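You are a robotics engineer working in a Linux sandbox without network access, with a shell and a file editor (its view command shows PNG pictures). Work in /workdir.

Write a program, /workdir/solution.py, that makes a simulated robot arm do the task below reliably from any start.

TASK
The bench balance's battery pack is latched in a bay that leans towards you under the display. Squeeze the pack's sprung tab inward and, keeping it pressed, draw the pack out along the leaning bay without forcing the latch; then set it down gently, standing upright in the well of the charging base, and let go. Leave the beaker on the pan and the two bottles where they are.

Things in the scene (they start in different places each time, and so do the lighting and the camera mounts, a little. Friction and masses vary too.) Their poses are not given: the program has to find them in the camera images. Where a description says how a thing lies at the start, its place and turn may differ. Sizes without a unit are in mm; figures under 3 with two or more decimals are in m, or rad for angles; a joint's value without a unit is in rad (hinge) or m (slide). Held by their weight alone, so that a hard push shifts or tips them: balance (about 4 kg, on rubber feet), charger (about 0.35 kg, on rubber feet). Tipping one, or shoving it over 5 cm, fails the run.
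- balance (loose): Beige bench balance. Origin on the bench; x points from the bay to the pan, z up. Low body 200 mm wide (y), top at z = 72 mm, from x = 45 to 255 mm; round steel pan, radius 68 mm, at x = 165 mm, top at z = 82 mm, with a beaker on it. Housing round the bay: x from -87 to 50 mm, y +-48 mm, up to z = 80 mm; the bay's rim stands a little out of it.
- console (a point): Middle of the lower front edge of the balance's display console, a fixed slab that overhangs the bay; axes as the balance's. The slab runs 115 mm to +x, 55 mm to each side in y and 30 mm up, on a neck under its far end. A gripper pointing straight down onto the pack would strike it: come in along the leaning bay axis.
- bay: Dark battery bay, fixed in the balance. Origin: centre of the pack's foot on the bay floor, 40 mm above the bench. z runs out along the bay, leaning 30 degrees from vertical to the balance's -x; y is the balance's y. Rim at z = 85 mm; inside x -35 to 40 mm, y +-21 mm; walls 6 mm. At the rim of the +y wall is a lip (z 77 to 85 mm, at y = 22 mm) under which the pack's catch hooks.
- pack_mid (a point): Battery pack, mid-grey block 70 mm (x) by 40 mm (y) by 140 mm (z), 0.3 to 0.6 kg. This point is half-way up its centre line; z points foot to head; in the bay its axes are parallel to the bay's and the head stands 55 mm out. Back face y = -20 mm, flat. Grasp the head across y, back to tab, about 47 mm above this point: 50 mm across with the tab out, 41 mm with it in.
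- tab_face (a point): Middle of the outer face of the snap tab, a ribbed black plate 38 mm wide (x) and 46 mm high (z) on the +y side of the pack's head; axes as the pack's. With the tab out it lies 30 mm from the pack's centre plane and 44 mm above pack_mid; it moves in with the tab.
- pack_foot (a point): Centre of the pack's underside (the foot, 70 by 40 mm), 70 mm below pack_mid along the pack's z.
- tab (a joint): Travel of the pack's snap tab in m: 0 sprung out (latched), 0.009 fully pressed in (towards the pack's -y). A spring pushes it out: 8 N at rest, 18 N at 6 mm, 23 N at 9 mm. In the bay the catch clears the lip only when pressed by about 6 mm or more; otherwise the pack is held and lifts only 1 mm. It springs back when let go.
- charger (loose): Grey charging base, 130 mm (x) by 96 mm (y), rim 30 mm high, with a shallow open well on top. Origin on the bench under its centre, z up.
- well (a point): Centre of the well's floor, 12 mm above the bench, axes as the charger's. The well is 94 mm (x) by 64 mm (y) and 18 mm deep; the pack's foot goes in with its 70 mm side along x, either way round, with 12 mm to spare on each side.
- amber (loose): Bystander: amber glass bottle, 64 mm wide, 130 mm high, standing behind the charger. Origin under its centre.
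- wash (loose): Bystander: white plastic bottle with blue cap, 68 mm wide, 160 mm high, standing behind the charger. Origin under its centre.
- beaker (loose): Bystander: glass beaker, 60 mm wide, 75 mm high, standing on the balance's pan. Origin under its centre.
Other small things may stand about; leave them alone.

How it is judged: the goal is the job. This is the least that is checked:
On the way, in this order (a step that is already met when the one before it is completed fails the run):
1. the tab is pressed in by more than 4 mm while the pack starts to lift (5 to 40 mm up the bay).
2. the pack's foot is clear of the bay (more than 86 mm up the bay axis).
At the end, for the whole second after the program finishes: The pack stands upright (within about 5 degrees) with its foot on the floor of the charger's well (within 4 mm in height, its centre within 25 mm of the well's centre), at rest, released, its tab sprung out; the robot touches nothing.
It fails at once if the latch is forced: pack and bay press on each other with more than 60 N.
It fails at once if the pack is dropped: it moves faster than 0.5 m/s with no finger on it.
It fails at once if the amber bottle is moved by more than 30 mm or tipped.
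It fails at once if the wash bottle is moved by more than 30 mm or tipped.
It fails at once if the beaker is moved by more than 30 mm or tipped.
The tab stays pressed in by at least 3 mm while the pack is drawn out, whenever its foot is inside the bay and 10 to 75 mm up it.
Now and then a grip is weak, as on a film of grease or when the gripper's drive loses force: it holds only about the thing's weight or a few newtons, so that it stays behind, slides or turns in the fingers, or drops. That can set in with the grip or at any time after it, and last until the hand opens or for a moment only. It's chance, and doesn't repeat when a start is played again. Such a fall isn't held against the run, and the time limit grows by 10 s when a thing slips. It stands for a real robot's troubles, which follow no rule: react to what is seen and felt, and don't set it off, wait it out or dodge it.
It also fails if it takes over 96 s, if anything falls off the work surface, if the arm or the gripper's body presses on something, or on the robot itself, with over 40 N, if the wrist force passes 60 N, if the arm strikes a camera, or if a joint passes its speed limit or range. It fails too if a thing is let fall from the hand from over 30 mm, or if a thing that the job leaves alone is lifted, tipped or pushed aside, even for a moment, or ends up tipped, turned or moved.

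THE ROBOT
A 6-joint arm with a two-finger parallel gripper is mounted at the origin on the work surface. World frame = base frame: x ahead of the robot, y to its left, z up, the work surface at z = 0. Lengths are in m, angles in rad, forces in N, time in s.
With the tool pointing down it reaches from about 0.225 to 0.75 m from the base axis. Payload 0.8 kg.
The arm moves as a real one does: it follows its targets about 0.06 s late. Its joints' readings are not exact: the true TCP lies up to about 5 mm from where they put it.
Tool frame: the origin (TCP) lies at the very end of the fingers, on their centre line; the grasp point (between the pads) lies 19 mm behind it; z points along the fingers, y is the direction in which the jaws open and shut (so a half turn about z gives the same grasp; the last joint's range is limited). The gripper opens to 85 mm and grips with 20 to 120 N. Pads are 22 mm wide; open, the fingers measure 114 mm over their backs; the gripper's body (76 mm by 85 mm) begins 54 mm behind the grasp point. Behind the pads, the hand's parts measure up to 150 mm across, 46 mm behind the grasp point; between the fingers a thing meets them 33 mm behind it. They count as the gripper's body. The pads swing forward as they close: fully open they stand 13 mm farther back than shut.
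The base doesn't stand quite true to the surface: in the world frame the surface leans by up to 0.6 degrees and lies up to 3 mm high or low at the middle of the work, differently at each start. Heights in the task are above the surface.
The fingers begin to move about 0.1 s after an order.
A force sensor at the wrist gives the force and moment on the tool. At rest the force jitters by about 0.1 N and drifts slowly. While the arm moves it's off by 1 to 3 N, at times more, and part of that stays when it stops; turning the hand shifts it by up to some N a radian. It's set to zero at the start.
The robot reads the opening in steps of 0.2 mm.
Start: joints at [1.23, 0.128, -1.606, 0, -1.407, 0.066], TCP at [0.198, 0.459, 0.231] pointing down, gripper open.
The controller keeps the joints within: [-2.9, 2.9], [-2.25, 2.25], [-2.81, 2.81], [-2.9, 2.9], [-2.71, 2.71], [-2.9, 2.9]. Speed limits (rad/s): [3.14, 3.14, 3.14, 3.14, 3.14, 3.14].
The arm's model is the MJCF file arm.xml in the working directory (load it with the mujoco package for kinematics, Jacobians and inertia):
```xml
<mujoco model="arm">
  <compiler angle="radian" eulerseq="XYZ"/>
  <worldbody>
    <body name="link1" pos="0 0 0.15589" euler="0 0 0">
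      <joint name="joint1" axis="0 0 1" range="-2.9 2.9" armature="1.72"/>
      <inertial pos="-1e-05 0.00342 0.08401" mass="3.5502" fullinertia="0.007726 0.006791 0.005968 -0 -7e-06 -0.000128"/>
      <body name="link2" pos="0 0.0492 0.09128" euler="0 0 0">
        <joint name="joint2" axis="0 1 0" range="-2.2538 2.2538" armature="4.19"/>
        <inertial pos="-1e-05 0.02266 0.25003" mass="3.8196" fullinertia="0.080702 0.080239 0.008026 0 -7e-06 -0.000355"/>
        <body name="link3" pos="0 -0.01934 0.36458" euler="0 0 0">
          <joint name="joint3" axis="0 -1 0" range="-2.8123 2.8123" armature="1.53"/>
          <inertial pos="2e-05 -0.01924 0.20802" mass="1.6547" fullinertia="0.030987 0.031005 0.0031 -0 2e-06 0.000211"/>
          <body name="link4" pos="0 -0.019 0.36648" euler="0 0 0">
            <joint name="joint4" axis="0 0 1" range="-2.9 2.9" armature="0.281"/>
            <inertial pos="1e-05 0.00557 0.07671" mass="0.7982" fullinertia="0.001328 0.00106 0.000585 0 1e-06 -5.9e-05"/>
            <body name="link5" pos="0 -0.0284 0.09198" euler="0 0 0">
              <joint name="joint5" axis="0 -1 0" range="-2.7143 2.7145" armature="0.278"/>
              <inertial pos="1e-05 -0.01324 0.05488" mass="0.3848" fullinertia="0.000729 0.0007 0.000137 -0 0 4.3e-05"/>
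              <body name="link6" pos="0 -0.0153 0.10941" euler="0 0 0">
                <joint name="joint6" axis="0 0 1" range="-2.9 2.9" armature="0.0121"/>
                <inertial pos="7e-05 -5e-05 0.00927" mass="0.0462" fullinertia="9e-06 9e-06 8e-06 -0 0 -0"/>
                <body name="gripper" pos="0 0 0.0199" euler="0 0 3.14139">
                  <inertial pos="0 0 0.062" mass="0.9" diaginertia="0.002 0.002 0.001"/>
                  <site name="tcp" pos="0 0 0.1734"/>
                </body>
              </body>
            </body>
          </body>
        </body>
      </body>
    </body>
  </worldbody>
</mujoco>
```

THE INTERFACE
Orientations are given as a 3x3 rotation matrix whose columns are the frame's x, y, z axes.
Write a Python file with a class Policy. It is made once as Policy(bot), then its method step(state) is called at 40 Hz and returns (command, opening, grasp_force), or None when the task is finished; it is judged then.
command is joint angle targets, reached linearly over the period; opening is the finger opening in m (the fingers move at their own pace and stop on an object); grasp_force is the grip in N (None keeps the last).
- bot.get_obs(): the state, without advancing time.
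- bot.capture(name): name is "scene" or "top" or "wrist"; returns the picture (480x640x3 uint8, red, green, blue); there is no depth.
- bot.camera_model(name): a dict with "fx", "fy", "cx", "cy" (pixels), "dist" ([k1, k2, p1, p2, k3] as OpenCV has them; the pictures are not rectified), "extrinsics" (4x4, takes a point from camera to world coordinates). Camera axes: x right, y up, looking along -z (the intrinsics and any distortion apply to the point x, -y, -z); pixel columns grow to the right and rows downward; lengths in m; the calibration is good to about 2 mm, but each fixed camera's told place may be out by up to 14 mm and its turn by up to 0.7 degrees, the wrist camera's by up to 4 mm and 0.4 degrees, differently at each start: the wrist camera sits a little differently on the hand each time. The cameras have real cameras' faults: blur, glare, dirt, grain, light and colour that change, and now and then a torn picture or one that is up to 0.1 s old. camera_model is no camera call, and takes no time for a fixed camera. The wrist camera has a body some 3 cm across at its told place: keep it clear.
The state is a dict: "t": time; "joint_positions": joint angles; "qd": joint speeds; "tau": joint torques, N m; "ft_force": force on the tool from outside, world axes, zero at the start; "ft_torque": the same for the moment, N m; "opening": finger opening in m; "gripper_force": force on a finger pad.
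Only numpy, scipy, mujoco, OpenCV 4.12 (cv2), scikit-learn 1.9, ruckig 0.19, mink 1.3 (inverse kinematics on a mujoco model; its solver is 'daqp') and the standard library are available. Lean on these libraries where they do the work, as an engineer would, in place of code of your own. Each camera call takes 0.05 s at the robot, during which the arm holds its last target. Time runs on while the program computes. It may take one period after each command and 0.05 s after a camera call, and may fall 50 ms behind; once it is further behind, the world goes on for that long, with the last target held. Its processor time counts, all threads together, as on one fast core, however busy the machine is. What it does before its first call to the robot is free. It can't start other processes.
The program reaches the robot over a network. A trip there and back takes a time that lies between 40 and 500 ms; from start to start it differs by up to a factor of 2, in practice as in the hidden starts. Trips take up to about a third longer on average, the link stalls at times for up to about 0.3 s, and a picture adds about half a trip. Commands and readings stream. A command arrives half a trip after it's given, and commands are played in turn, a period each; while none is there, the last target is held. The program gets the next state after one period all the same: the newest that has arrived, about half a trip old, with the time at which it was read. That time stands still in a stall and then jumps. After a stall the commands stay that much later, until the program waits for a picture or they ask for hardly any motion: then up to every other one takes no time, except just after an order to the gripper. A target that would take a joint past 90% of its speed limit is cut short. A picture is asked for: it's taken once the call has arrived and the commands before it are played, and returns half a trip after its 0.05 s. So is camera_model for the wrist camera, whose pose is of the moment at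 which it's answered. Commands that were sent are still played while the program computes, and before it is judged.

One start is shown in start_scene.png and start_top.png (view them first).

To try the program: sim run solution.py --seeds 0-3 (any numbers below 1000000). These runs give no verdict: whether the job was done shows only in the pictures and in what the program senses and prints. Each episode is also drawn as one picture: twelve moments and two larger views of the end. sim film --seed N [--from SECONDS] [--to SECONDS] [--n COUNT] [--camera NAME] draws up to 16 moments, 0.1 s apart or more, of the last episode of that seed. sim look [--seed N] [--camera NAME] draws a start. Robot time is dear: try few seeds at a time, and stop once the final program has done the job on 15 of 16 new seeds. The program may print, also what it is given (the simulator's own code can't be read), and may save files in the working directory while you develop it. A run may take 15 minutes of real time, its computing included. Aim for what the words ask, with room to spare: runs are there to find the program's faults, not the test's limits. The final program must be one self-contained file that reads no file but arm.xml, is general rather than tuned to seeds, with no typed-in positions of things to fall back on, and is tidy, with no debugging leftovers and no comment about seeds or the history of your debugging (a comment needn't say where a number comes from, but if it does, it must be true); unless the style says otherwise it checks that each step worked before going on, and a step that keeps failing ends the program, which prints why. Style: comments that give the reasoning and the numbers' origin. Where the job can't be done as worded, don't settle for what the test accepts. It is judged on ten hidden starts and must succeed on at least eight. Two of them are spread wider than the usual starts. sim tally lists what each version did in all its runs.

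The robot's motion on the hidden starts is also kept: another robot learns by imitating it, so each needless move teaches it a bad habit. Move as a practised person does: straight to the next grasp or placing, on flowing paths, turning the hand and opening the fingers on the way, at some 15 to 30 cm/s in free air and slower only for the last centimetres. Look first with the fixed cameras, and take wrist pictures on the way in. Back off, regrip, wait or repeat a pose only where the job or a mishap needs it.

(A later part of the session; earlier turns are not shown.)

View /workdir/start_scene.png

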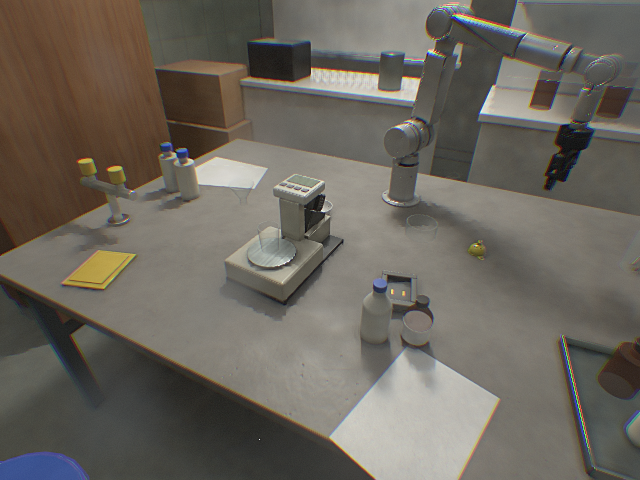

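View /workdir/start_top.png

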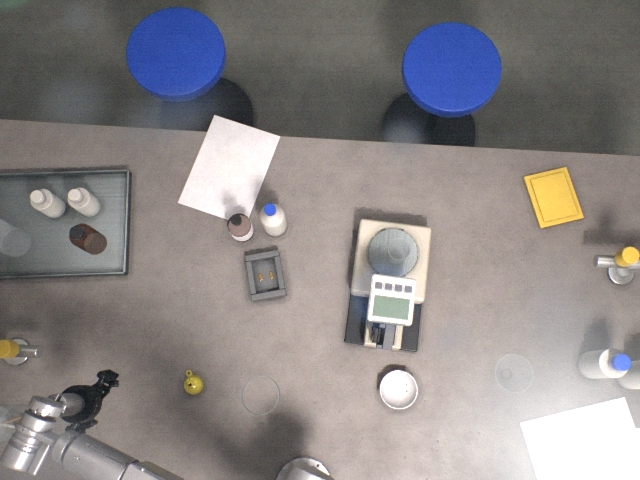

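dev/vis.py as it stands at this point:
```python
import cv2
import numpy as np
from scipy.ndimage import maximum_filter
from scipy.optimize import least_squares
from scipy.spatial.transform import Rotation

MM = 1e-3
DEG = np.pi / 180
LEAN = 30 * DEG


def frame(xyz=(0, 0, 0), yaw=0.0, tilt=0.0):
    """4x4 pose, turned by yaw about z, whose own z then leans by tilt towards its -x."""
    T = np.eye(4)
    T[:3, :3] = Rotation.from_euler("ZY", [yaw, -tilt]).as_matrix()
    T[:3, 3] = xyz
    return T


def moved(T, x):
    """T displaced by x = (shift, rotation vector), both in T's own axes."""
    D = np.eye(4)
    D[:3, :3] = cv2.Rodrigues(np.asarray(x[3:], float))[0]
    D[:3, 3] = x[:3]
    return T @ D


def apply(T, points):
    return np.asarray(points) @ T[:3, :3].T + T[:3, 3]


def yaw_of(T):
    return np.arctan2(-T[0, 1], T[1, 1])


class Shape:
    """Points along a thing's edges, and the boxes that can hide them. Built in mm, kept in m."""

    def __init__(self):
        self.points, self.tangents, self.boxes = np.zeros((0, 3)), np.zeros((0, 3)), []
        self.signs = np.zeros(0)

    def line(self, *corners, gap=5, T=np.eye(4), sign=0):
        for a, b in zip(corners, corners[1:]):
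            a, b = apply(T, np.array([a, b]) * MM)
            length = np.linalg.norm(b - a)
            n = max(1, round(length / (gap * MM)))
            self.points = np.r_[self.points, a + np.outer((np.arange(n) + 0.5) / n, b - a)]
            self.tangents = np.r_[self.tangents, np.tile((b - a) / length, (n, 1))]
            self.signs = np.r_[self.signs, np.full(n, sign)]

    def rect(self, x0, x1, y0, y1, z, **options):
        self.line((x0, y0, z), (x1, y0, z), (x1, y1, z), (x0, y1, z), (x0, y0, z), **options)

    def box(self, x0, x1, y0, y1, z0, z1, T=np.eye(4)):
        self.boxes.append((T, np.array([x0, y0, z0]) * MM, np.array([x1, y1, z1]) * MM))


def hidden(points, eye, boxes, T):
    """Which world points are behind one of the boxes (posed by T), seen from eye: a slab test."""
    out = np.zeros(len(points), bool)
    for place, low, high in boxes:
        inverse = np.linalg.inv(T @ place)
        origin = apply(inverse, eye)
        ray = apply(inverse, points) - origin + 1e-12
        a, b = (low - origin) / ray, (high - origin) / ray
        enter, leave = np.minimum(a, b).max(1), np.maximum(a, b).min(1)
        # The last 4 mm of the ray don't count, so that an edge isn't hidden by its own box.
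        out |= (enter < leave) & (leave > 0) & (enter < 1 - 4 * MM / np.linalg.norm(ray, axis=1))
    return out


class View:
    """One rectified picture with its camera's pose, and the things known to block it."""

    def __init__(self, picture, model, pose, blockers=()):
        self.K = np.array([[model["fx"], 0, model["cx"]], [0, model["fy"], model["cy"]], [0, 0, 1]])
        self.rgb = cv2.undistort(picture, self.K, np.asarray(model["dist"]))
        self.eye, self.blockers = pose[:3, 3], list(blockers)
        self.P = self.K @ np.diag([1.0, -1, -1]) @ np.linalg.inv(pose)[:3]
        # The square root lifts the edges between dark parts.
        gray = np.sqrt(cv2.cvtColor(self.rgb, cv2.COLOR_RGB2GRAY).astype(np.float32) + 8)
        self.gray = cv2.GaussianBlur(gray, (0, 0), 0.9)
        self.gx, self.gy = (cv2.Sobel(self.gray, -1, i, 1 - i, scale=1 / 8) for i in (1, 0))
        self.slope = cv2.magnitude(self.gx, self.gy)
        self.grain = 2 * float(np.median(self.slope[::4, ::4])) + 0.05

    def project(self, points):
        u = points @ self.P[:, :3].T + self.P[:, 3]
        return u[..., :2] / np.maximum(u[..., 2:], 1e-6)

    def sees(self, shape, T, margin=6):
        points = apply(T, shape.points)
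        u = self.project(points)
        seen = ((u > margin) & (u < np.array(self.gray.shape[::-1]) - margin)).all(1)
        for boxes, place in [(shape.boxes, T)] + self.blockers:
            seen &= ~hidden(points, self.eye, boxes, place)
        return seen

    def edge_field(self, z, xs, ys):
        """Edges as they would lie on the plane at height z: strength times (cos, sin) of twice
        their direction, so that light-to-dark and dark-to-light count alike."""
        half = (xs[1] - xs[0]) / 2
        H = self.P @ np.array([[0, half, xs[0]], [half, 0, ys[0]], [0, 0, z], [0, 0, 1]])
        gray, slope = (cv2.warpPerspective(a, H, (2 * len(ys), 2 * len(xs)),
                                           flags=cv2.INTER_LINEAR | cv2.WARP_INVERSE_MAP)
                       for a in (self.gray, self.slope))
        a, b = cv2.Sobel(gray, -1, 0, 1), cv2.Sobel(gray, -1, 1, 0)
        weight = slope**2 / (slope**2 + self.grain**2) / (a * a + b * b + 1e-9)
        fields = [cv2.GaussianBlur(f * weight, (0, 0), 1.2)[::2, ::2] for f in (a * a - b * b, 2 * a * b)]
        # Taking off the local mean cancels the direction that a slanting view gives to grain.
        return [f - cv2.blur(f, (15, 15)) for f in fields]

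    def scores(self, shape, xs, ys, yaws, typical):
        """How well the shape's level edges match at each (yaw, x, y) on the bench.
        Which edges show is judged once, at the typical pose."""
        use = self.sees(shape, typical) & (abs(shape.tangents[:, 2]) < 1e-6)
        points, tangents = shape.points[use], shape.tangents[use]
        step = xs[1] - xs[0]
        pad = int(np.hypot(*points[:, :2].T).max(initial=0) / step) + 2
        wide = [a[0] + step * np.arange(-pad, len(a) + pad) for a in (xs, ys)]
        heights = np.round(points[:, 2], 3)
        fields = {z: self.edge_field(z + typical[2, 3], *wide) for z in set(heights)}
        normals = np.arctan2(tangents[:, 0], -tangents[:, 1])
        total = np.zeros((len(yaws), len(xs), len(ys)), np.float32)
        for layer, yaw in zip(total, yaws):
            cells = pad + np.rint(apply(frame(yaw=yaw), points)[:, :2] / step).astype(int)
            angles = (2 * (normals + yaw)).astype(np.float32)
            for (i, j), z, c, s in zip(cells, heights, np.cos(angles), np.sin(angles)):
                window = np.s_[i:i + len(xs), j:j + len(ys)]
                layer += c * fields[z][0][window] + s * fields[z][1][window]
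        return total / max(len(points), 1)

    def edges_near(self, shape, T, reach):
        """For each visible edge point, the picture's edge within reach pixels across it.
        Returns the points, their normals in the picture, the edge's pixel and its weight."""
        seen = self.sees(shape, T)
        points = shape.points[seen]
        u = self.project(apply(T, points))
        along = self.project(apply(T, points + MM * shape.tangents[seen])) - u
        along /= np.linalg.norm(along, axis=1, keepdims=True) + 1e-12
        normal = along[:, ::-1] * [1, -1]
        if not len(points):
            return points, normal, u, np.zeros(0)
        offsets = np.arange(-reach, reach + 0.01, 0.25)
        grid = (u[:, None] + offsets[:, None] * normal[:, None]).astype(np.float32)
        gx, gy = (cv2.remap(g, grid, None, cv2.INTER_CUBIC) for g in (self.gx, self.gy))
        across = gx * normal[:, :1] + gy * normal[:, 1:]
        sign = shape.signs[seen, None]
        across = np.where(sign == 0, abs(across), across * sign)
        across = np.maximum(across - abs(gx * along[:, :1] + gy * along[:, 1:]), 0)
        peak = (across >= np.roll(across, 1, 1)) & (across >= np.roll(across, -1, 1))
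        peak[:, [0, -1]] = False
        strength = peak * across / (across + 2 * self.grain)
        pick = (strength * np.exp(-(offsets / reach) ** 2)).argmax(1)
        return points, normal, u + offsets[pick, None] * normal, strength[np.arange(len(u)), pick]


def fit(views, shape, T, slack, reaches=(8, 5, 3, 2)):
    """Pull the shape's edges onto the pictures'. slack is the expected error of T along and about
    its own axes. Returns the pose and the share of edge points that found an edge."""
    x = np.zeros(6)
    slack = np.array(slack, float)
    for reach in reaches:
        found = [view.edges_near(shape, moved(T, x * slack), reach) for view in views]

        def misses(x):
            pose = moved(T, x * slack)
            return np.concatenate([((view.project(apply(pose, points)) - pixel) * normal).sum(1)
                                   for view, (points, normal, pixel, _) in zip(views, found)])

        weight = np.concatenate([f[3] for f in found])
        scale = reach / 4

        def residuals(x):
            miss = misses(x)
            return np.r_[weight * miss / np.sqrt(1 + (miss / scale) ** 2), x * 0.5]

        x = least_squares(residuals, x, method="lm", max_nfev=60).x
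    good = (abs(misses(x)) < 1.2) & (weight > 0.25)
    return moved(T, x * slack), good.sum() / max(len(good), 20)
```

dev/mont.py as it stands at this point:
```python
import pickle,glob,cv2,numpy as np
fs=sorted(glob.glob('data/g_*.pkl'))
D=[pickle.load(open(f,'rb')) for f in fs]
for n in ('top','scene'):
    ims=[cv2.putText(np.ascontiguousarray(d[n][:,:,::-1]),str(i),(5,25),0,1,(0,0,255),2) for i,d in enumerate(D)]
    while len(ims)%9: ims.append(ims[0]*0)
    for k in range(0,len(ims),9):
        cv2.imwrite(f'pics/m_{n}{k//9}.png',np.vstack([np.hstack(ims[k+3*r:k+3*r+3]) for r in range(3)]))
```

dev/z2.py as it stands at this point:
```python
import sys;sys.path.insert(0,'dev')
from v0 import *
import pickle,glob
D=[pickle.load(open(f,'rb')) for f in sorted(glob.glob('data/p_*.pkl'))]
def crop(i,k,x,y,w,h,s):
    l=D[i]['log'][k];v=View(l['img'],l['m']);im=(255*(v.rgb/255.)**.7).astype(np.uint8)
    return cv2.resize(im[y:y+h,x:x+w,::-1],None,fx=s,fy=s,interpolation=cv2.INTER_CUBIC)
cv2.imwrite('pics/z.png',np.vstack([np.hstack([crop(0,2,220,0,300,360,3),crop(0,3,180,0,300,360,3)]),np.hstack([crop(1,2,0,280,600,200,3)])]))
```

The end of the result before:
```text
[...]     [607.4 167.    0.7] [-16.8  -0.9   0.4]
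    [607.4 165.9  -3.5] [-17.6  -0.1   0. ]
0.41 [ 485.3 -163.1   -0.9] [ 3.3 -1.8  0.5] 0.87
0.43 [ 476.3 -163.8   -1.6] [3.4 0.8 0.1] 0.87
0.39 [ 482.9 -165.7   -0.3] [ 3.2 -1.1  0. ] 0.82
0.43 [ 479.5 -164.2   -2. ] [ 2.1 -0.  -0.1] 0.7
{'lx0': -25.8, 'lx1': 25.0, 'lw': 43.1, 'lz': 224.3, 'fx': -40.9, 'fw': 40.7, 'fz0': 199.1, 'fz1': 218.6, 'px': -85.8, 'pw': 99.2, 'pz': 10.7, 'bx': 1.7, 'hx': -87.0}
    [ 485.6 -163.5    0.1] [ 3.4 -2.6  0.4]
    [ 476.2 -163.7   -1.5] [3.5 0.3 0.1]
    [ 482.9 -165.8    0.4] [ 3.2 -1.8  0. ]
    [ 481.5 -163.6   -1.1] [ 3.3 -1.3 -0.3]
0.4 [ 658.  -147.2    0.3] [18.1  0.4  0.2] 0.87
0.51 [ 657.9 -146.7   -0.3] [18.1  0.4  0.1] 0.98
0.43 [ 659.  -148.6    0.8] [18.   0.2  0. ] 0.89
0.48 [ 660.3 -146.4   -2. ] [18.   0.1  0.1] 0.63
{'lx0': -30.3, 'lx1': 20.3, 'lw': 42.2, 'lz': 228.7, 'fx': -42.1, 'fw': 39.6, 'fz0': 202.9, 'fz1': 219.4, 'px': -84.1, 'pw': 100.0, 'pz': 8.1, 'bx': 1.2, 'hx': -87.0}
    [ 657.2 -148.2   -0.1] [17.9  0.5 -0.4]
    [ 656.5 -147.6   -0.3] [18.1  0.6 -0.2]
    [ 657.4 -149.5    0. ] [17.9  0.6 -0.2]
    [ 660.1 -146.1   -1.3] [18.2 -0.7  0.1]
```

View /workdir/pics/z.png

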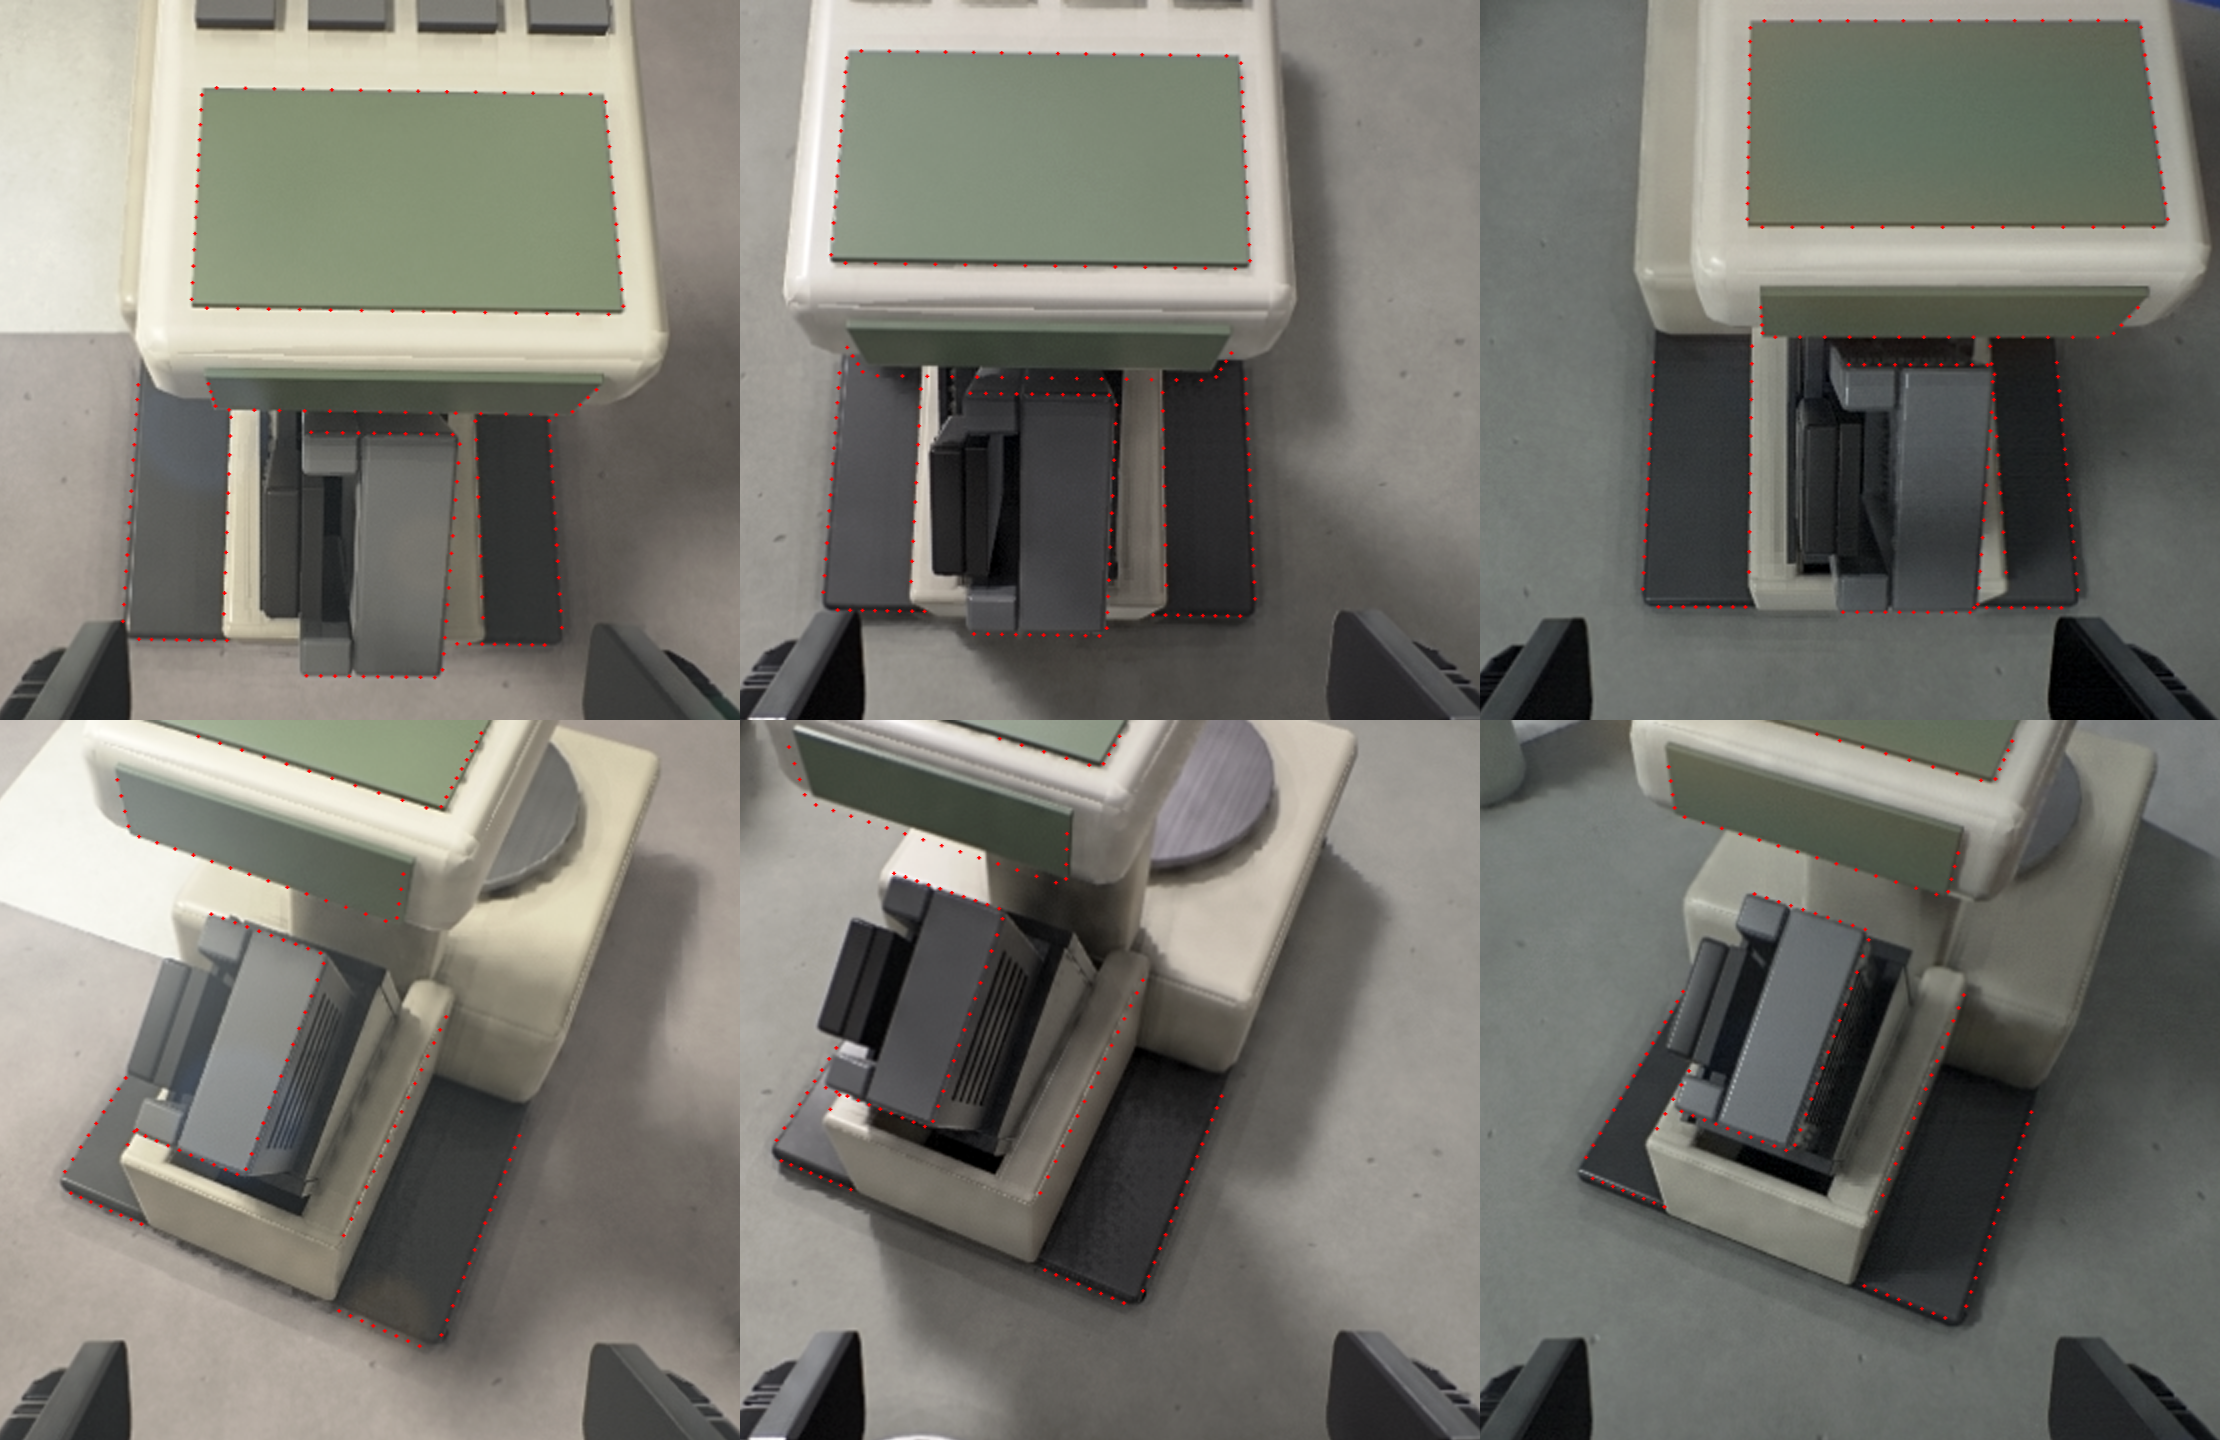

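```bash
cd /workdir; python - <<'E'
s=open('dev/vis.py').read()
s=s[:s.index('    def edges_near')]
s=s.replace('''    def sees(self, shape, T, margin=6):
        points''','''    def sees(self, shape, T, others=(), margin=6):
        points''').replace('''        for boxes, place in [(shape.boxes, T)] + self.blockers:
            seen &= ~hidden(points, self.eye, boxes, place)''','''        for blocker, place in [(shape, T), *others, *self.blockers]:
            seen &= ~hidden(points, self.eye, blocker.boxes, place)''')
s=s.replace("def scores(self, shape, xs, ys, yaws, typical):","def scores(self, shape, xs, ys, yaws, typical, others=()):").replace("self.sees(shape, typical) &","self.sees(shape, typical, others) &")
s+='''    def edges_near(self, shape, T, reach, others=()):
        """For each visible edge point, the picture's edge within reach pixels across it.
        Returns the points, their normals in the picture, the edge's pixel and its weight."""
        seen = self.sees(shape, T, others)
        points = shape.points[seen]
        u = self.project(apply(T, points))
        along = self.project(apply(T, points + MM * shape.tangents[seen])) - u
        along /= np.linalg.norm(along, axis=1, keepdims=True) + 1e-12
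        normal = along[:, ::-1] * [1, -1]
        if not len(points):
            return points, normal, u, np.zeros(0)
        offsets = np.arange(-reach, reach + 0.01, 0.25)
        grid = (u[:, None] + offsets[:, None] * normal[:, None]).astype(np.float32)
        gx, gy = (cv2.remap(g, grid, None, cv2.INTER_CUBIC) for g in (self.gx, self.gy))
        across = gx * normal[:, :1] + gy * normal[:, 1:]
        sign = shape.signs[seen, None]
        across = np.where(sign == 0, abs(across), across * sign)
        across = np.maximum(across - abs(gx * along[:, :1] + gy * along[:, 1:]), 0)
        peak = (across >= np.roll(across, 1, 1)) & (across >= np.roll(across, -1, 1))
        peak[:, [0, -1]] = False
        strength = peak * across / (across + 2 * self.grain)
        pick = (strength * np.exp(-(offsets / reach) ** 2)).argmax(1)
        return points, normal, u + offsets[pick, None] * normal, strength[np.arange(len(u)), pick]

    def fit(self, layout, slack, start=None, reaches=(6, 4, 3, 2)):
        """Pull edges onto the picture's. layout(x) lists (shape, pose) for the unknowns x, and slack
        is how far from zero each is expected to be. Returns x and, for each shape, the share of its
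        points that found an edge."""
        slack = np.array(slack, float)
        x = np.zeros(len(slack)) if start is None else np.array(start, float)
        for reach in reaches:
            parts = layout(x)
            found = [self.edges_near(shape, T, reach, [p for p in parts if p[0] is not shape])
                     for shape, T in parts]
            weight = np.concatenate([f[3] for f in found])

            def misses(x):
                return [((self.project(apply(T, points)) - pixel) * normal).sum(1)
                        for (_, T), (points, normal, pixel, _) in zip(layout(x), found)]

            # A few Gauss-Newton steps, in which points that miss by much count for little.
            miss = np.concatenate(misses(x))
            J = np.array([np.concatenate(misses(x + d)) - miss for d in np.diag(slack * 1e-3)]).T / 1e-3
            step = np.zeros(len(x))
            for scale in (reach, reach / 2, reach / 4, reach / 4):
                w = weight**2 / (1 + ((miss + J @ step) / scale) ** 2)
                step = -np.linalg.solve(J.T @ (J * w[:, None]) + np.eye(len(x)), J.T @ (w * miss) + x / slack)
            x = x + step * slack
        return x, [np.sum((abs(m) < 1.2) & (f[3] > 0.25)) / max(len(m), 15) for m, f in zip(misses(x), found)]
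'''
s=s.replace("from scipy.optimize import least_squares\n","")
open('dev/vis2.py','w').write(s)
E
cat > dev/fing.py <<'E'
import sys;sys.path.insert(0,'dev')
from vis2 import *
import pickle,glob,mujoco
np.set_printoptions(precision=1,suppress=True,linewidth=200)
D=[pickle.load(open(f,'rb')) for f in sorted(glob.glob('data/g_*.pkl'))]
m=mujoco.MjModel.from_xml_path('arm.xml');dd=mujoco.MjData(m)
def fk(q):
    dd.qpos[:]=q;mujoco.mj_kinematics(m,dd);T=np.eye(4);T[:3,:3]=dd.site_xmat[0].reshape(3,3);T[:3,3]=dd.site_xpos[0];return T
def lines(y=42.7):
    L=[]
    for a,b in(((-11,y,-42),(-11,y,-18)),((-7,y,-13),(8,y,-13)),((10,y+2,-13),(10,y+6,-13)),((11,y+7,-15),(11,y+7,-24))):
        s=Shape();s.line(a,b,gap=1.5,sign=1);f=np.array([1,-1,1]);s.line(f*b,f*a,gap=1.5,sign=1);L.append(s)
    return L
ims=[]
for d in D:
    v=View(d['wrist'],d['wrist_m'],np.linalg.inv(fk(d['st']['joint_positions']))@d['wrist_m']['extrinsics']);L=lines()
    x,q=v.fit(lambda x:[(s,frame(x)) for s in L],[.003]*3,reaches=(16,10,5,3,2));print(x*1e3,np.array(q)*100)
    im=cv2.resize((255*(v.rgb[:,:,::-1]/255)**.6).astype(np.uint8),None,fx=2,fy=2,interpolation=cv2.INTER_CUBIC)
    for s in L:
      for u in v.project(apply(frame(x),s.points)): cv2.circle(im,tuple(np.rint((u*2+.5)*16).astype(int)),16,(0,0,255),-1,cv2.LINE_AA,4)
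    ims.append(im[580:840,340:1080])
cv2.imwrite('pics/z.png',np.vstack([np.hstack(ims[i:i+2]) for i in range(0,10,2)]))
E
python dev/fing.py
```

View /workdir/pics/z.png

```text
[-2.1 -1.6 -1. ] [ 87.5 100.    0.    0. ]
[-2.5  2.4 -1.4] [ 84.4 100.    0.    0. ]
[-0.2  1.3 -2. ] [ 81.2 100.    0.    0. ]
[-4.1  1.7  0.2] [ 81.2 100.   20.   80. ]
[2.  2.  1.3] [ 75. 100.   0.   0.]
[0.  1.1 2.7] [ 40.6 100.    0.   40. ]
[-0.6  2.4 -3.1] [ 84.4 100.    0.    0. ]
[-0.5  0.1 -1.3] [ 84.4 100.    0.    6.7]
[-1.9 -0.3 -1.2] [ 84.4 100.   20.   53.3]
[-0.8  2.7 -1.2] [ 84.4 100.    0.   20. ]
[-3.8  2.2  0.6] [ 84.4 100.    0.    0. ]
[-2.8 -1.4  1.4] [ 84.4 100.    0.    0. ]
[-0.9  3.1 -2.3] [ 84.4 100.    0.    6.7]
[ 0.8  0.8 -2.8] [ 81.2 100.    0.    0. ]
```

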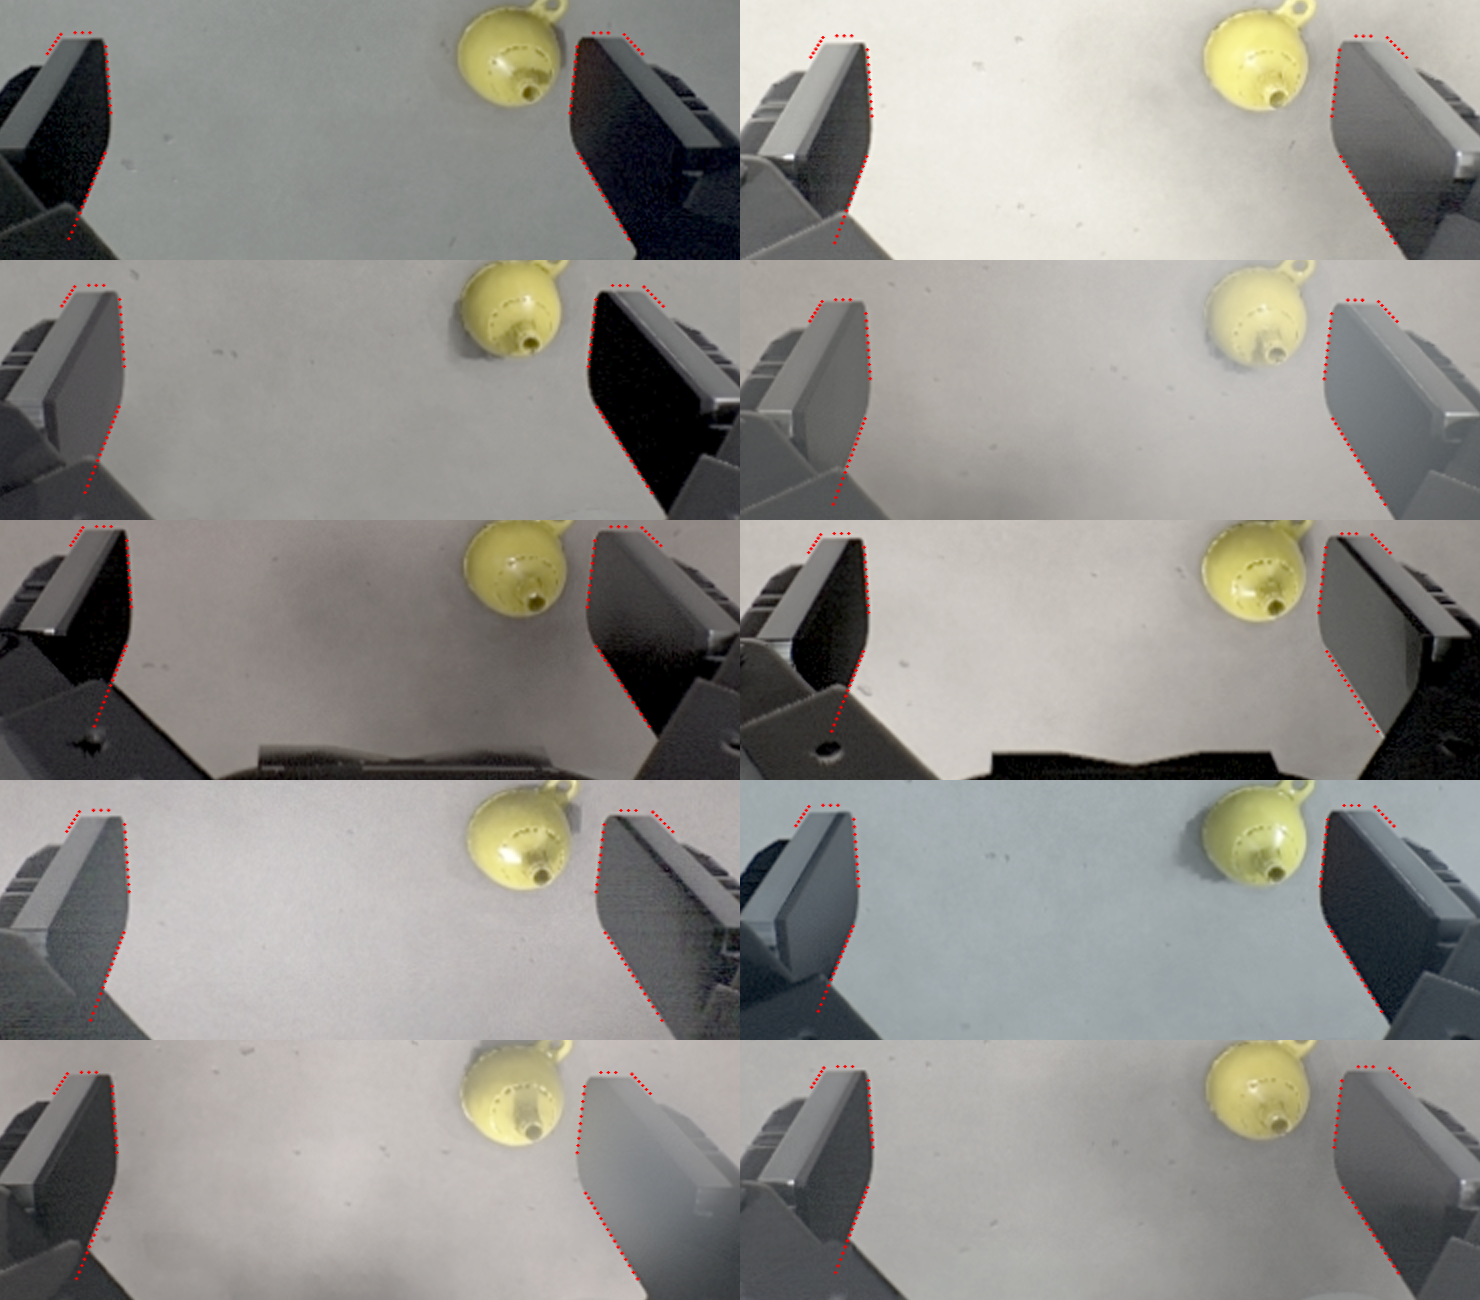

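```bash
cd /workdir; cat > dev/fl.py <<'E'
import sys;sys.path.insert(0,'dev')
from vis2 import *
import pickle,glob
np.set_printoptions(precision=3,suppress=True)
D=[pickle.load(open(f,'rb')) for f in sorted(glob.glob('data/g_*.pkl'))]
def tri(i,a,b):
    V=[View(D[i][n],D[i][n+'_m'],D[i][n+'_m']['extrinsics']) for n in('top','scene')]
    U=[cv2.undistortPoints(np.array([[u]],float),v.K,D[i][n+'_m']['dist'],P=v.K)[0,0] for u,v,n in zip((a,b),V,('top','scene'))]
    X=cv2.triangulatePoints(V[0].P,V[1].P,*U)[:,0];return X[:3]/X[3]
print('flask',tri(0,(335,383),(368,174)),tri(1,(326,378),(363,182)),tri(5,(329,386),(362,196)))
print('wash',tri(0,(228,213),(408,281)),tri(1,(351,150),(250,291)),tri(5,(396,214),(237,243)))
E
python dev/fl.py; sed -i 's/((10,y+2,-13),(10,y+6,-13)),((11,y+7,-15),(11,y+7,-24))/((8.8,y+2,-13),(8.8,y+5.5,-13)),((10.2,y+6.3,-16),(10.2,y+6.3,-24))/; s/(-11,y,-42)/(-11,y,-32)/; s/\[(s,frame(x)) for s in L\],\[.003\]\*3/[(s,moved(np.eye(4),x)) for s in L],[.003]*3+[.004]*3/; s/apply(frame(x)/apply(moved(np.eye(4),x)/' dev/fing.py; python dev/fing.py
```

```text
flask [ 0.251 -0.033  0.12 ] [ 0.26  -0.042  0.145] [ 0.252 -0.041  0.148]
wash [0.705 0.21  0.139] [ 0.855 -0.1    0.168] [ 0.683 -0.231  0.165]
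[-1.9 -1.6 -1.   1.2  0.3 -1.6] [100.  100.   26.7  66.7]
[-2.5  2.3 -1.4  2.1  0.2 -2.8] [100.  100.   26.7  60. ]
[-0.1  1.2 -2.1  0.9  0.1 -1.2] [100.  100.   26.7  60. ]
[-3.6  1.7  0.3 -0.9  0.4  1.6] [100.  100.   26.7  26.7]
[ 2.4  2.   1.4 -0.6  0.2  1.1] [100.  100.   26.7  66.7]
[ 0.6  1.1  2.7  1.9 -0.  -2.6] [100.  100.   26.7  66.7]
[-0.4  2.3 -3.1  1.5  0.  -2.1] [100.  100.   26.7  66.7]
[-0.4  0.  -1.4  1.1  0.2 -1.8] [100.  100.   26.7  66.7]
[-1.4 -0.3 -1.1 -1.4  0.3  2.1] [100.  100.   26.7  53.3]
[-0.5  2.6 -1.1  0.2  0.3 -0.1] [100.  100.   26.7  26.7]
[-3.4  2.2  0.7 -1.   0.3  1.5] [100.  100.   26.7  66.7]
[-2.6 -1.4  1.4  1.4  0.3 -1.7] [100.  100.   26.7  66.7]
[-0.5  3.1 -2.2 -0.9  0.3  1.3] [100.  100.   26.7  66.7]
[ 0.9  0.8 -2.9 -0.4  0.1  0.6] [100.  100.   26.7  66.7]
```

```bash
cd /workdir; cat > dev/shapes.py <<'E'


# What the things look like. Sizes that the task doesn't give were measured in wrist pictures.

BAY = frame((0, 0, 40 * MM), tilt=LEAN)  # in the balance's frame


def balance_shape():
    shape = Shape()
    for side in (1, -1):
        shape.line((-82, side * 100, 9), (40, side * 100, 9), gap=8)  # dark base plate
        shape.line((-86, side * 52, 6), (-86, side * 96, 6))
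        shape.line((45, side * 52, 12), (45, side * 94, 12))  # where the body meets the plate
        shape.line((-80, side * 48, 77), (40, side * 48, 77), gap=8)  # housing
    shape.rect(45, 255, -100, 100, 70, gap=14)
    shape.line(*[(165 + 68 * np.cos(a), 68 * np.sin(a), 82) for a in np.linspace(0, 2 * np.pi, 31)], gap=14)
    shape.box(46, 254, -99, 99, 13, 69)
    shape.box(-86, 50, -47, 47, 10, 76)
    return shape


def console_shape():
    """In the balance's frame at its middling place; it sits some mm differently on each balance."""
    shape = Shape()
    shape.rect(-28, 22.5, -42.5, 42.5, 227, gap=4)  # display on top
    shape.line((-40.5, -40, 219), (-40.5, -40, 201), (-40.5, 40, 201), (-40.5, 40, 219), gap=4)  # front display
    shape.box(-39, 75, -55, 55, 197, 226)
    return shape


def pack_shape():
    """From the centre of the foot. The tab lies in a recess of the head, between two posts."""
    shape = Shape()
    shape.line((-35, 20, 140), (-35, -20, 140), (35, -20, 140), (35, 20, 140), gap=4)
    shape.line((-22, 5, 140), (22, 5, 140), gap=4)
    shape.rect(-35, 35, -20, 20, 0, gap=4)
    for x in (-35, 35):
        for y in (-20, 20):
            shape.line((x, y, 0), (x, y, 140), gap=7)
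    shape.box(-34.5, 34.5, -19.5, 19.5, 0.5, 139.5)
    shape.box(-19, 19, 19, 30, 91, 137)
    return shape


def charger_shape():
    shape = Shape()
    shape.rect(-65, 65, -48, 48, 29, gap=6)
    shape.rect(-47, 47, -32, 32, 29, gap=6)
    for low, high in ((47.5, 64.5), (-64.5, -47.5)):
        shape.box(low, high, -47.5, 47.5, 0, 28.5)
    return shape


def hand_shape(opening):
    """The pads' outline as the wrist camera sees it, dark against the bench, and the hand's bulk.
    The hand frame is the tool frame turned half about x: z points up the fingers, as the pack's does."""
    shape = Shape()
    y = opening / MM / 2
    for a, b in (((-11, y, 32), (-11, y, 18)), ((-7, y, 13), (8, y, 13)),
                 ((8.8, y + 2, 13), (8.8, y + 5.5, 13)), ((10.2, y + 6.3, 16), (10.2, y + 6.3, 24))):
        shape.line(b, a, gap=1.5, sign=1)
        shape.line(np.multiply(a, (1, -1, 1)), np.multiply(b, (1, -1, 1)), gap=1.5, sign=1)
    return shape


def hand_bulk(opening):
    shape = Shape()
    y = opening / MM / 2
    for side in (1, -1):
        shape.box(-13, 13, *sorted((side * y, side * (y + 16))), 0, 55)
        shape.box(-20, 20, *sorted((side * (y - 3), side * 80)), 45, 130)
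    shape.box(-20, 20, -45, 45, 82, 130)
    return shape


BALANCE, CONSOLE, PACK, CHARGER = balance_shape(), console_shape(), pack_shape(), charger_shape()
E
cat > dev/coarse.py <<'E'
import sys;sys.path.insert(0,'dev')
exec(open('dev/vis2.py').read()+open('dev/shapes.py').read())
import pickle,glob,time
np.set_printoptions(precision=3,suppress=True,linewidth=200)
xs=np.arange(.28,.80,.005);ys=np.arange(-.55,.55,.005)
for f in sorted(glob.glob('data/g_*.pkl')):
    d=pickle.load(open(f,'rb'));t=time.process_time();V=[View(d[n],d[n+'_m'],d[n+'_m']['extrinsics']) for n in('top','scene')]
    typ=frame((.55,0,0));out=[]
    for sh,yaws in((BALANCE,np.arange(-60,61,2)*DEG),(CHARGER,np.arange(-90,90,4)*DEG)):
        A,B=[v.scores(sh,xs,ys,yaws,typ,[(CONSOLE,typ)] if sh is BALANCE else []) for v in V]
        S=np.maximum(A+maximum_filter(B,(3,13,13)),B+maximum_filter(A,(3,13,13)))
        if sh is CHARGER:
            G=apply(np.linalg.inv(bal),np.stack([*np.meshgrid(xs,ys,indexing='ij'),np.zeros(S.shape[1:])],-1));S[:,(abs(G[...,0]-.085)<.21)&(abs(G[...,1])<.14)]=0
        k,i,j=np.unravel_index(S.argmax(),S.shape);m=S.max();S[:,max(i-14,0):i+14,max(j-14,0):j+14]=0;k2,i2,j2=np.unravel_index(S.argmax(),S.shape)
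        if sh is BALANCE: bal=frame((xs[i],ys[j],0),yaws[k])
        out+=[np.array([xs[i],ys[j],yaws[k],m,S.max(),xs[i2],ys[j2]])]
    print(*out,round(time.process_time()-t,2))
E
python dev/coarse.py
```

```text
[ 0.645 -0.125  0.314  0.883  0.478  0.715 -0.105] [ 0.585  0.26  -0.105  0.731  0.488  0.425 -0.315] 0.96
[ 0.61   0.235 -0.349  0.651  0.268  0.7    0.275] [ 0.69  -0.075  0.175  0.701  0.516  0.285  0.23 ] 0.96
[ 0.48  -0.175  0.07   0.887  0.414  0.55  -0.17 ] [ 0.5    0.245 -0.244  0.75   0.346  0.655  0.2  ] 0.88
[ 0.615  0.175 -0.279  0.76   0.374  0.725  0.325] [ 0.565 -0.15  -0.314  0.773  0.509  0.31   0.105] 0.92
[ 0.455 -0.17  -0.14   0.815  0.405  0.525 -0.18 ] [ 0.46   0.335 -0.314  0.677  0.314  0.605  0.485] 0.97
[ 0.495  0.25  -0.314  0.827  0.415  0.715  0.295] [ 0.545 -0.165 -0.244  0.746  0.426  0.73  -0.145] 0.94
[ 0.555  0.28  -0.07   0.898  0.471  0.625  0.275] [ 0.51  -0.145 -0.105  0.726  0.436  0.315 -0.23 ] 0.92
[ 0.425 -0.29  -0.209  0.879  0.396  0.51  -0.315] [0.545 0.415 0.244 0.723 0.611 0.65  0.395] 0.99
[0.495 0.195 0.175 0.906 0.454 0.57  0.21 ] [ 0.565 -0.285 -0.105  0.823  0.472  0.32  -0.205] 0.95
[ 0.705 -0.085  0.175  0.804  0.349  0.665  0.065] [ 0.635  0.215  0.244  0.622  0.478  0.445 -0.265] 0.97
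[ 0.505  0.21  -0.349  0.672  0.303  0.38   0.27 ] [ 0.465 -0.12  -0.244  0.843  0.37   0.31  -0.225] 0.96
[ 0.535  0.235 -0.244  0.762  0.317  0.735  0.335] [ 0.595 -0.37   0.244  0.689  0.399  0.795 -0.295] 1.0
[ 0.53  -0.115 -0.175  0.915  0.424  0.6   -0.125] [ 0.475  0.325 -0.384  0.777  0.459  0.28  -0.225] 0.96
[ 0.59  -0.185 -0.279  0.765  0.351  0.625 -0.05 ] [ 0.465  0.41  -0.314  0.664  0.44   0.3   -0.405] 0.94
```

```bash
cd /workdir; cat > dev/pol1.py <<'E'
import mink, mujoco, ruckig
PERIOD=1/40
FLIP = np.diag([1.0, -1, -1, 1])
def to_vec(T): return np.r_[T[:3,3],Rotation.from_matrix(T[:3,:3]).as_euler('ZYX')]
def to_pose(v):
    T=np.eye(4);T[:3,3]=v[:3];T[:3,:3]=Rotation.from_euler('ZYX',v[3:]).as_matrix();return T
class Policy:
    def __init__(self,bot):
        self.bot=bot
        self.model=mujoco.MjModel.from_xml_path('arm.xml');self.data=mujoco.MjData(self.model)
        self.arm=mink.Configuration(self.model);self.task=mink.FrameTask('tcp','site',1.0,0.3)
        self.opening,self.grip=.085,50.;self.job=self.run();self.nudge=np.zeros(3)
    def hand_at(self,q):
        self.data.qpos[:]=q;mujoco.mj_kinematics(self.model,self.data);T=np.eye(4);T[:3,:3]=self.data.site_xmat[0].reshape(3,3);T[:3,3]=self.data.site_xpos[0];return T@FLIP
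    def step(self,state):
        self.state=state
        try: next(self.job)
        except StopIteration: return None
        self.task.set_target(mink.SE3.from_matrix(self.target@FLIP))
        for _ in range(2): self.arm.integrate_inplace(mink.solve_ik(self.arm,[self.task],PERIOD,'daqp',damping=1e-6),PERIOD)
        return self.arm.q.copy(),self.opening,self.grip
    def follow(self,poses,blends=(),speed=.27,slow=(),watch=None):
        V=np.array([to_vec(T) for T in [self.target,*poses]]);W=np.array([1,1,1,.2,.2,.2]);path=[V[0]]
        for a,b,c,r in zip(V,V[1:],V[2:],blends):
            p,q=[b+(n-b)*min(.5,r/(np.linalg.norm((n-b)*W)+1e-9)) for n in(a,c)]
            path+=[(1-t)**2*p+2*t*(1-t)*b+t*t*q for t in np.linspace(0,1,40)]
        path=np.array(path+[V[-1]]);S=np.r_[0,np.cumsum(np.linalg.norm(np.diff(path,axis=0)*W,axis=1))]
        otg,inp,out=ruckig.Ruckig(1,PERIOD),ruckig.InputParameter(1),ruckig.OutputParameter(1)
        inp.target_position=[S[-1]];inp.max_acceleration=[.7];inp.max_jerk=[5.];s=0
        while True:
            limit=speed
            for a,b,v in slow:
                if a<0: a,b=a+S[-1],b+S[-1]
                limit=min(limit,np.sqrt(v*v+2*.25*max(a-s,s-b,0)))
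            inp.max_velocity=[limit];r=otg.update(inp,out);out.pass_to_input(inp);s=out.new_position[0]
            self.target=to_pose(np.array([np.interp(s,S,c) for c in path.T]));yield
            if r!=ruckig.Result.Working: return
    def wait(self,t):
        for _ in range(round(t/PERIOD)): yield
    def look(self):
        pic=self.bot.capture('wrist');st=self.bot.get_obs();H=self.hand_at(st['joint_positions'])
        return View(pic,self.lens,H@self.mount,[(hand_bulk(st['opening']),H)]),H
    def run(self):
        b=self.bot;self.arm.update(self.state['joint_positions']);self.target=self.hand_at(self.arm.q)
        V=[]
        for n in('top','scene'): m=b.camera_model(n);V.append(View(b.capture(n),m,m['extrinsics']))
        self.lens=b.camera_model('wrist');self.mount=np.linalg.inv(self.target)@self.lens['extrinsics']
        pads=hand_shape(self.state['opening']);x,q=View(b.capture('wrist'),self.lens,self.mount).fit(lambda x:[(pads,moved(np.eye(4),x))],[.003]*3+[.004]*3,reaches=(16,10,5,3,2))
        self.mount=np.linalg.inv(moved(np.eye(4),x))@self.mount
        np.set_printoptions(precision=1,suppress=True,linewidth=200);print('pads',x*1e3,q)
        xs=np.arange(.28,.80,.005);ys=np.arange(-.55,.55,.005);typ=frame((.55,0,0));out=[]
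        for sh,yaws in((BALANCE,np.arange(-60,61,2)*DEG),(CHARGER,np.arange(-90,90,4)*DEG)):
            A,B=[v.scores(sh,xs,ys,yaws,typ,[(CONSOLE,typ)] if sh is BALANCE else []) for v in V]
            S=A+maximum_filter(B,(3,13,13))
            if sh is CHARGER:
                G=apply(np.linalg.inv(out[0]),np.stack([*np.meshgrid(xs,ys,indexing='ij'),np.zeros(S.shape[1:])],-1));S[:,(abs(G[...,0]-.085)<.21)&(abs(G[...,1])<.14)]=0
            k,i,j=np.unravel_index(S.argmax(),S.shape);out.append(frame((xs[i],ys[j],0),yaws[k]))
        bal,ch=out;self.rough=out
        yield from self.follow([bal@BAY@frame((0,0,.21))]);yield from self.wait(.15)
        v,H=self.look()
        xs=bal[0,3]+np.arange(-.05,.05,.002);ys=bal[1,3]+np.arange(-.05,.05,.002);yaws=yaw_of(bal)+np.arange(-6,6.1,1.5)*DEG
        A=v.scores(BALANCE,xs,ys,yaws,bal,[(CONSOLE,bal),(PACK,bal@BAY)]);C=v.scores(CONSOLE,xs,ys,yaws,bal)
        S=A+maximum_filter(C,(1,11,5));k,i,j=np.unravel_index(S.argmax(),S.shape);T=frame((xs[i],ys[j],0),yaws[k])
        best=max(((*v.fit(lambda x:[(CONSOLE,T@frame(x))],[.01,.004,.01],(dx,0,0),reaches=(14,8,4,2)),) for dx in(-.01,0,.01)),key=lambda r:r[1][0]);c=best[0]
        lay=lambda x:[(BALANCE,moved(T,x[:6])),(CONSOLE,moved(T,x[:6])@frame((x[6],0,x[7]))),(PACK,moved(T,x[:6])@BAY@frame(x[8:11]))]
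        x,q=v.fit(lay,[.01,.01,.004,.006,.006,.03,.01,.01,.001,.0004,.001],[0,c[1],0,0,0,0,c[0],c[2],0,0,0]);print('bal',S.max(),x*1e3,np.array(q)*100,(T[:3,3]-bal[:3,3])*1e3)
        ch=ch.copy();ch[:2,3]+=(T[:2,3]-bal[:2,3]);bal=lay(x)[0][1];pack=lay(x)[2][1]
        self.opening=.072
        yield from self.follow([pack@frame((0,.0005,.16)),pack@frame((0,.0005,.098))],[.03],speed=.18,slow=[(-.02,0,.06)]);yield from self.wait(.1)
        self.opening=.03;yield from self.wait(1.2);self.look()
        side=np.sign(apply(np.linalg.inv(bal),ch[:3,3])[1])
        hover=ch@frame((0,0,.178));via=bal@frame((-.115,side*.17,.26),yaw=(yaw_of(ch)-yaw_of(bal))/2,tilt=8*DEG)
        yield from self.follow([pack@frame((0,.0005,.098+.14)),via,hover],[.035,.08],slow=[(0,.008,.03),(0,.09,.12)]);yield from self.wait(.15)
        v,H=self.look()
        xs=ch[0,3]+np.arange(-.04,.04,.002);ys=ch[1,3]+np.arange(-.04,.04,.002);yaws=yaw_of(ch)+np.arange(-10,10.1,2)*DEG
        held=H@frame((0,-.0005,-.098));v.blockers.append((PACK,held))
        S=v.scores(CHARGER,xs,ys,yaws,ch);k,i,j=np.unravel_index(S.argmax(),S.shape);T=frame((xs[i],ys[j],0),yaws[k])
        x,q=v.fit(lambda x:[(CHARGER,moved(T,x))],[.01,.01,.004,.006,.006,.05]);print('ch',S.max(),x*1e3,q,(T[:3,3]-ch[:3,3])*1e3);ch=moved(T,x)
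        f0=self.state['ft_force'][2]
        yield from self.follow([ch@frame((0,0,.15)),ch@frame((0,0,.116))],[.02],speed=.12,slow=[(-.015,0,.05)]);yield from self.wait(.3)
        f0=self.state['ft_force'][2]
        for _ in range(160):
            if self.state['ft_force'][2]-f0>3: break
            self.target=self.target.copy();self.target[2,3]-=.004*PERIOD;yield
        print('touch',(self.hand_at(self.state['joint_positions'])[2,3]-ch[2,3])*1e3-110)
        yield from self.wait(.5)
        self.opening=.075;yield from self.wait(.7)
        yield from self.follow([self.target@frame((0,0,.07))]);yield from self.wait(.15);self.look()
E
cat > dev/shim.py <<'E'


import pickle as _pk, time as _tm
_Base=Policy
class _Bot:
    def __init__(s,b): s.b=b;s.pics=[];s.models={}
    def get_obs(s): return s.b.get_obs()
    def camera_model(s,n):
        s.models[n]=s.b.camera_model(n);return s.models[n]
    def capture(s,n):
        im=s.b.capture(n);s.pics.append(dict(n=n,img=im,st=s.b.get_obs()));return im
class Policy(_Base):
    def __init__(s,bot):
        s._b=_Bot(bot);s._log=[];s._fn='/workdir/data/r_%d.pkl'%(_tm.time()*1e6);print(s._fn);_Base.__init__(s,s._b)
    def _save(s): _pk.dump(dict(log=s._log,pics=s._b.pics,models=s._b.models,mount=getattr(s,'mount',None),rough=getattr(s,'rough',None)),open(s._fn,'wb'))
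    def step(s,st):
        try: r=_Base.step(s,st)
        except BaseException: s._save();raise
        s._log.append(dict(st=st,cmd=r,target=getattr(s,'target',None),H=s.hand_at(st['joint_positions'])))
        if r is None: s._save()
        return r
E
cat dev/vis2.py dev/shapes.py dev/pol1.py dev/shim.py > dev/t1.py; sim run dev/t1.py --seeds 1-2
```

```text
seed 1: ran (19.19 s, 0.72 s of it while the program computed)
  peaks (forces smoothed over 0.04 s; joint_speed as a share of its limit): {'wrist_N': 17.11, 'joint_speed': 0.35}
  printed:
    /workdir/data/r_1799220294554227.pkl
    pads [-1.9  1.6  1.1  1.1 -0.3  1.5] [np.float64(1.0)]
    bal 0.96732223 [ 0.4 -0.5 -1.4 -2.2  0.6 -3.5 -0.8  0.9  0.5 -0.2 -0.6] [89.5 95.8 67.1] [ 16. -24.   0.]
    ch 0.30425578 [  1.2   1.9  -0.1  -0.1   0.1 -25.8] [np.float64(0.7681159420289855)] [-4. 14.  0.]
    touch 0.5219129714964481
seed 2: ran (17.42 s, 0.74 s of it while the program computed)
  peaks (forces smoothed over 0.04 s; joint_speed as a share of its limit): {'wrist_N': 27.72, 'joint_speed': 0.3}
  printed:
    /workdir/data/r_1799220294553967.pkl
    pads [-3.5 -1.7 -0.2 -1.  -0.4 -1.8] [np.float64(0.8846153846153846)]
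    bal 0.83905554 [  1.8  -0.4   1.6   6.3  -6.8 -10.7  -2.    1.   -0.2   0.2  -0.3] [84.6 91.7 86.4] [-6. -6.  0.]
    ch 0.28696194 [-1.3 -0.9 -2.7  0.2  0.3  6.2] [np.float64(0.582089552238806)] [-4. -2.  0.]
    touch 3.319506623962539
seed 1 drawn, picture: /workdir/pics/film_19_1.png
seed 2 drawn, picture: /workdir/pics/film_19_2.png
2 run
```

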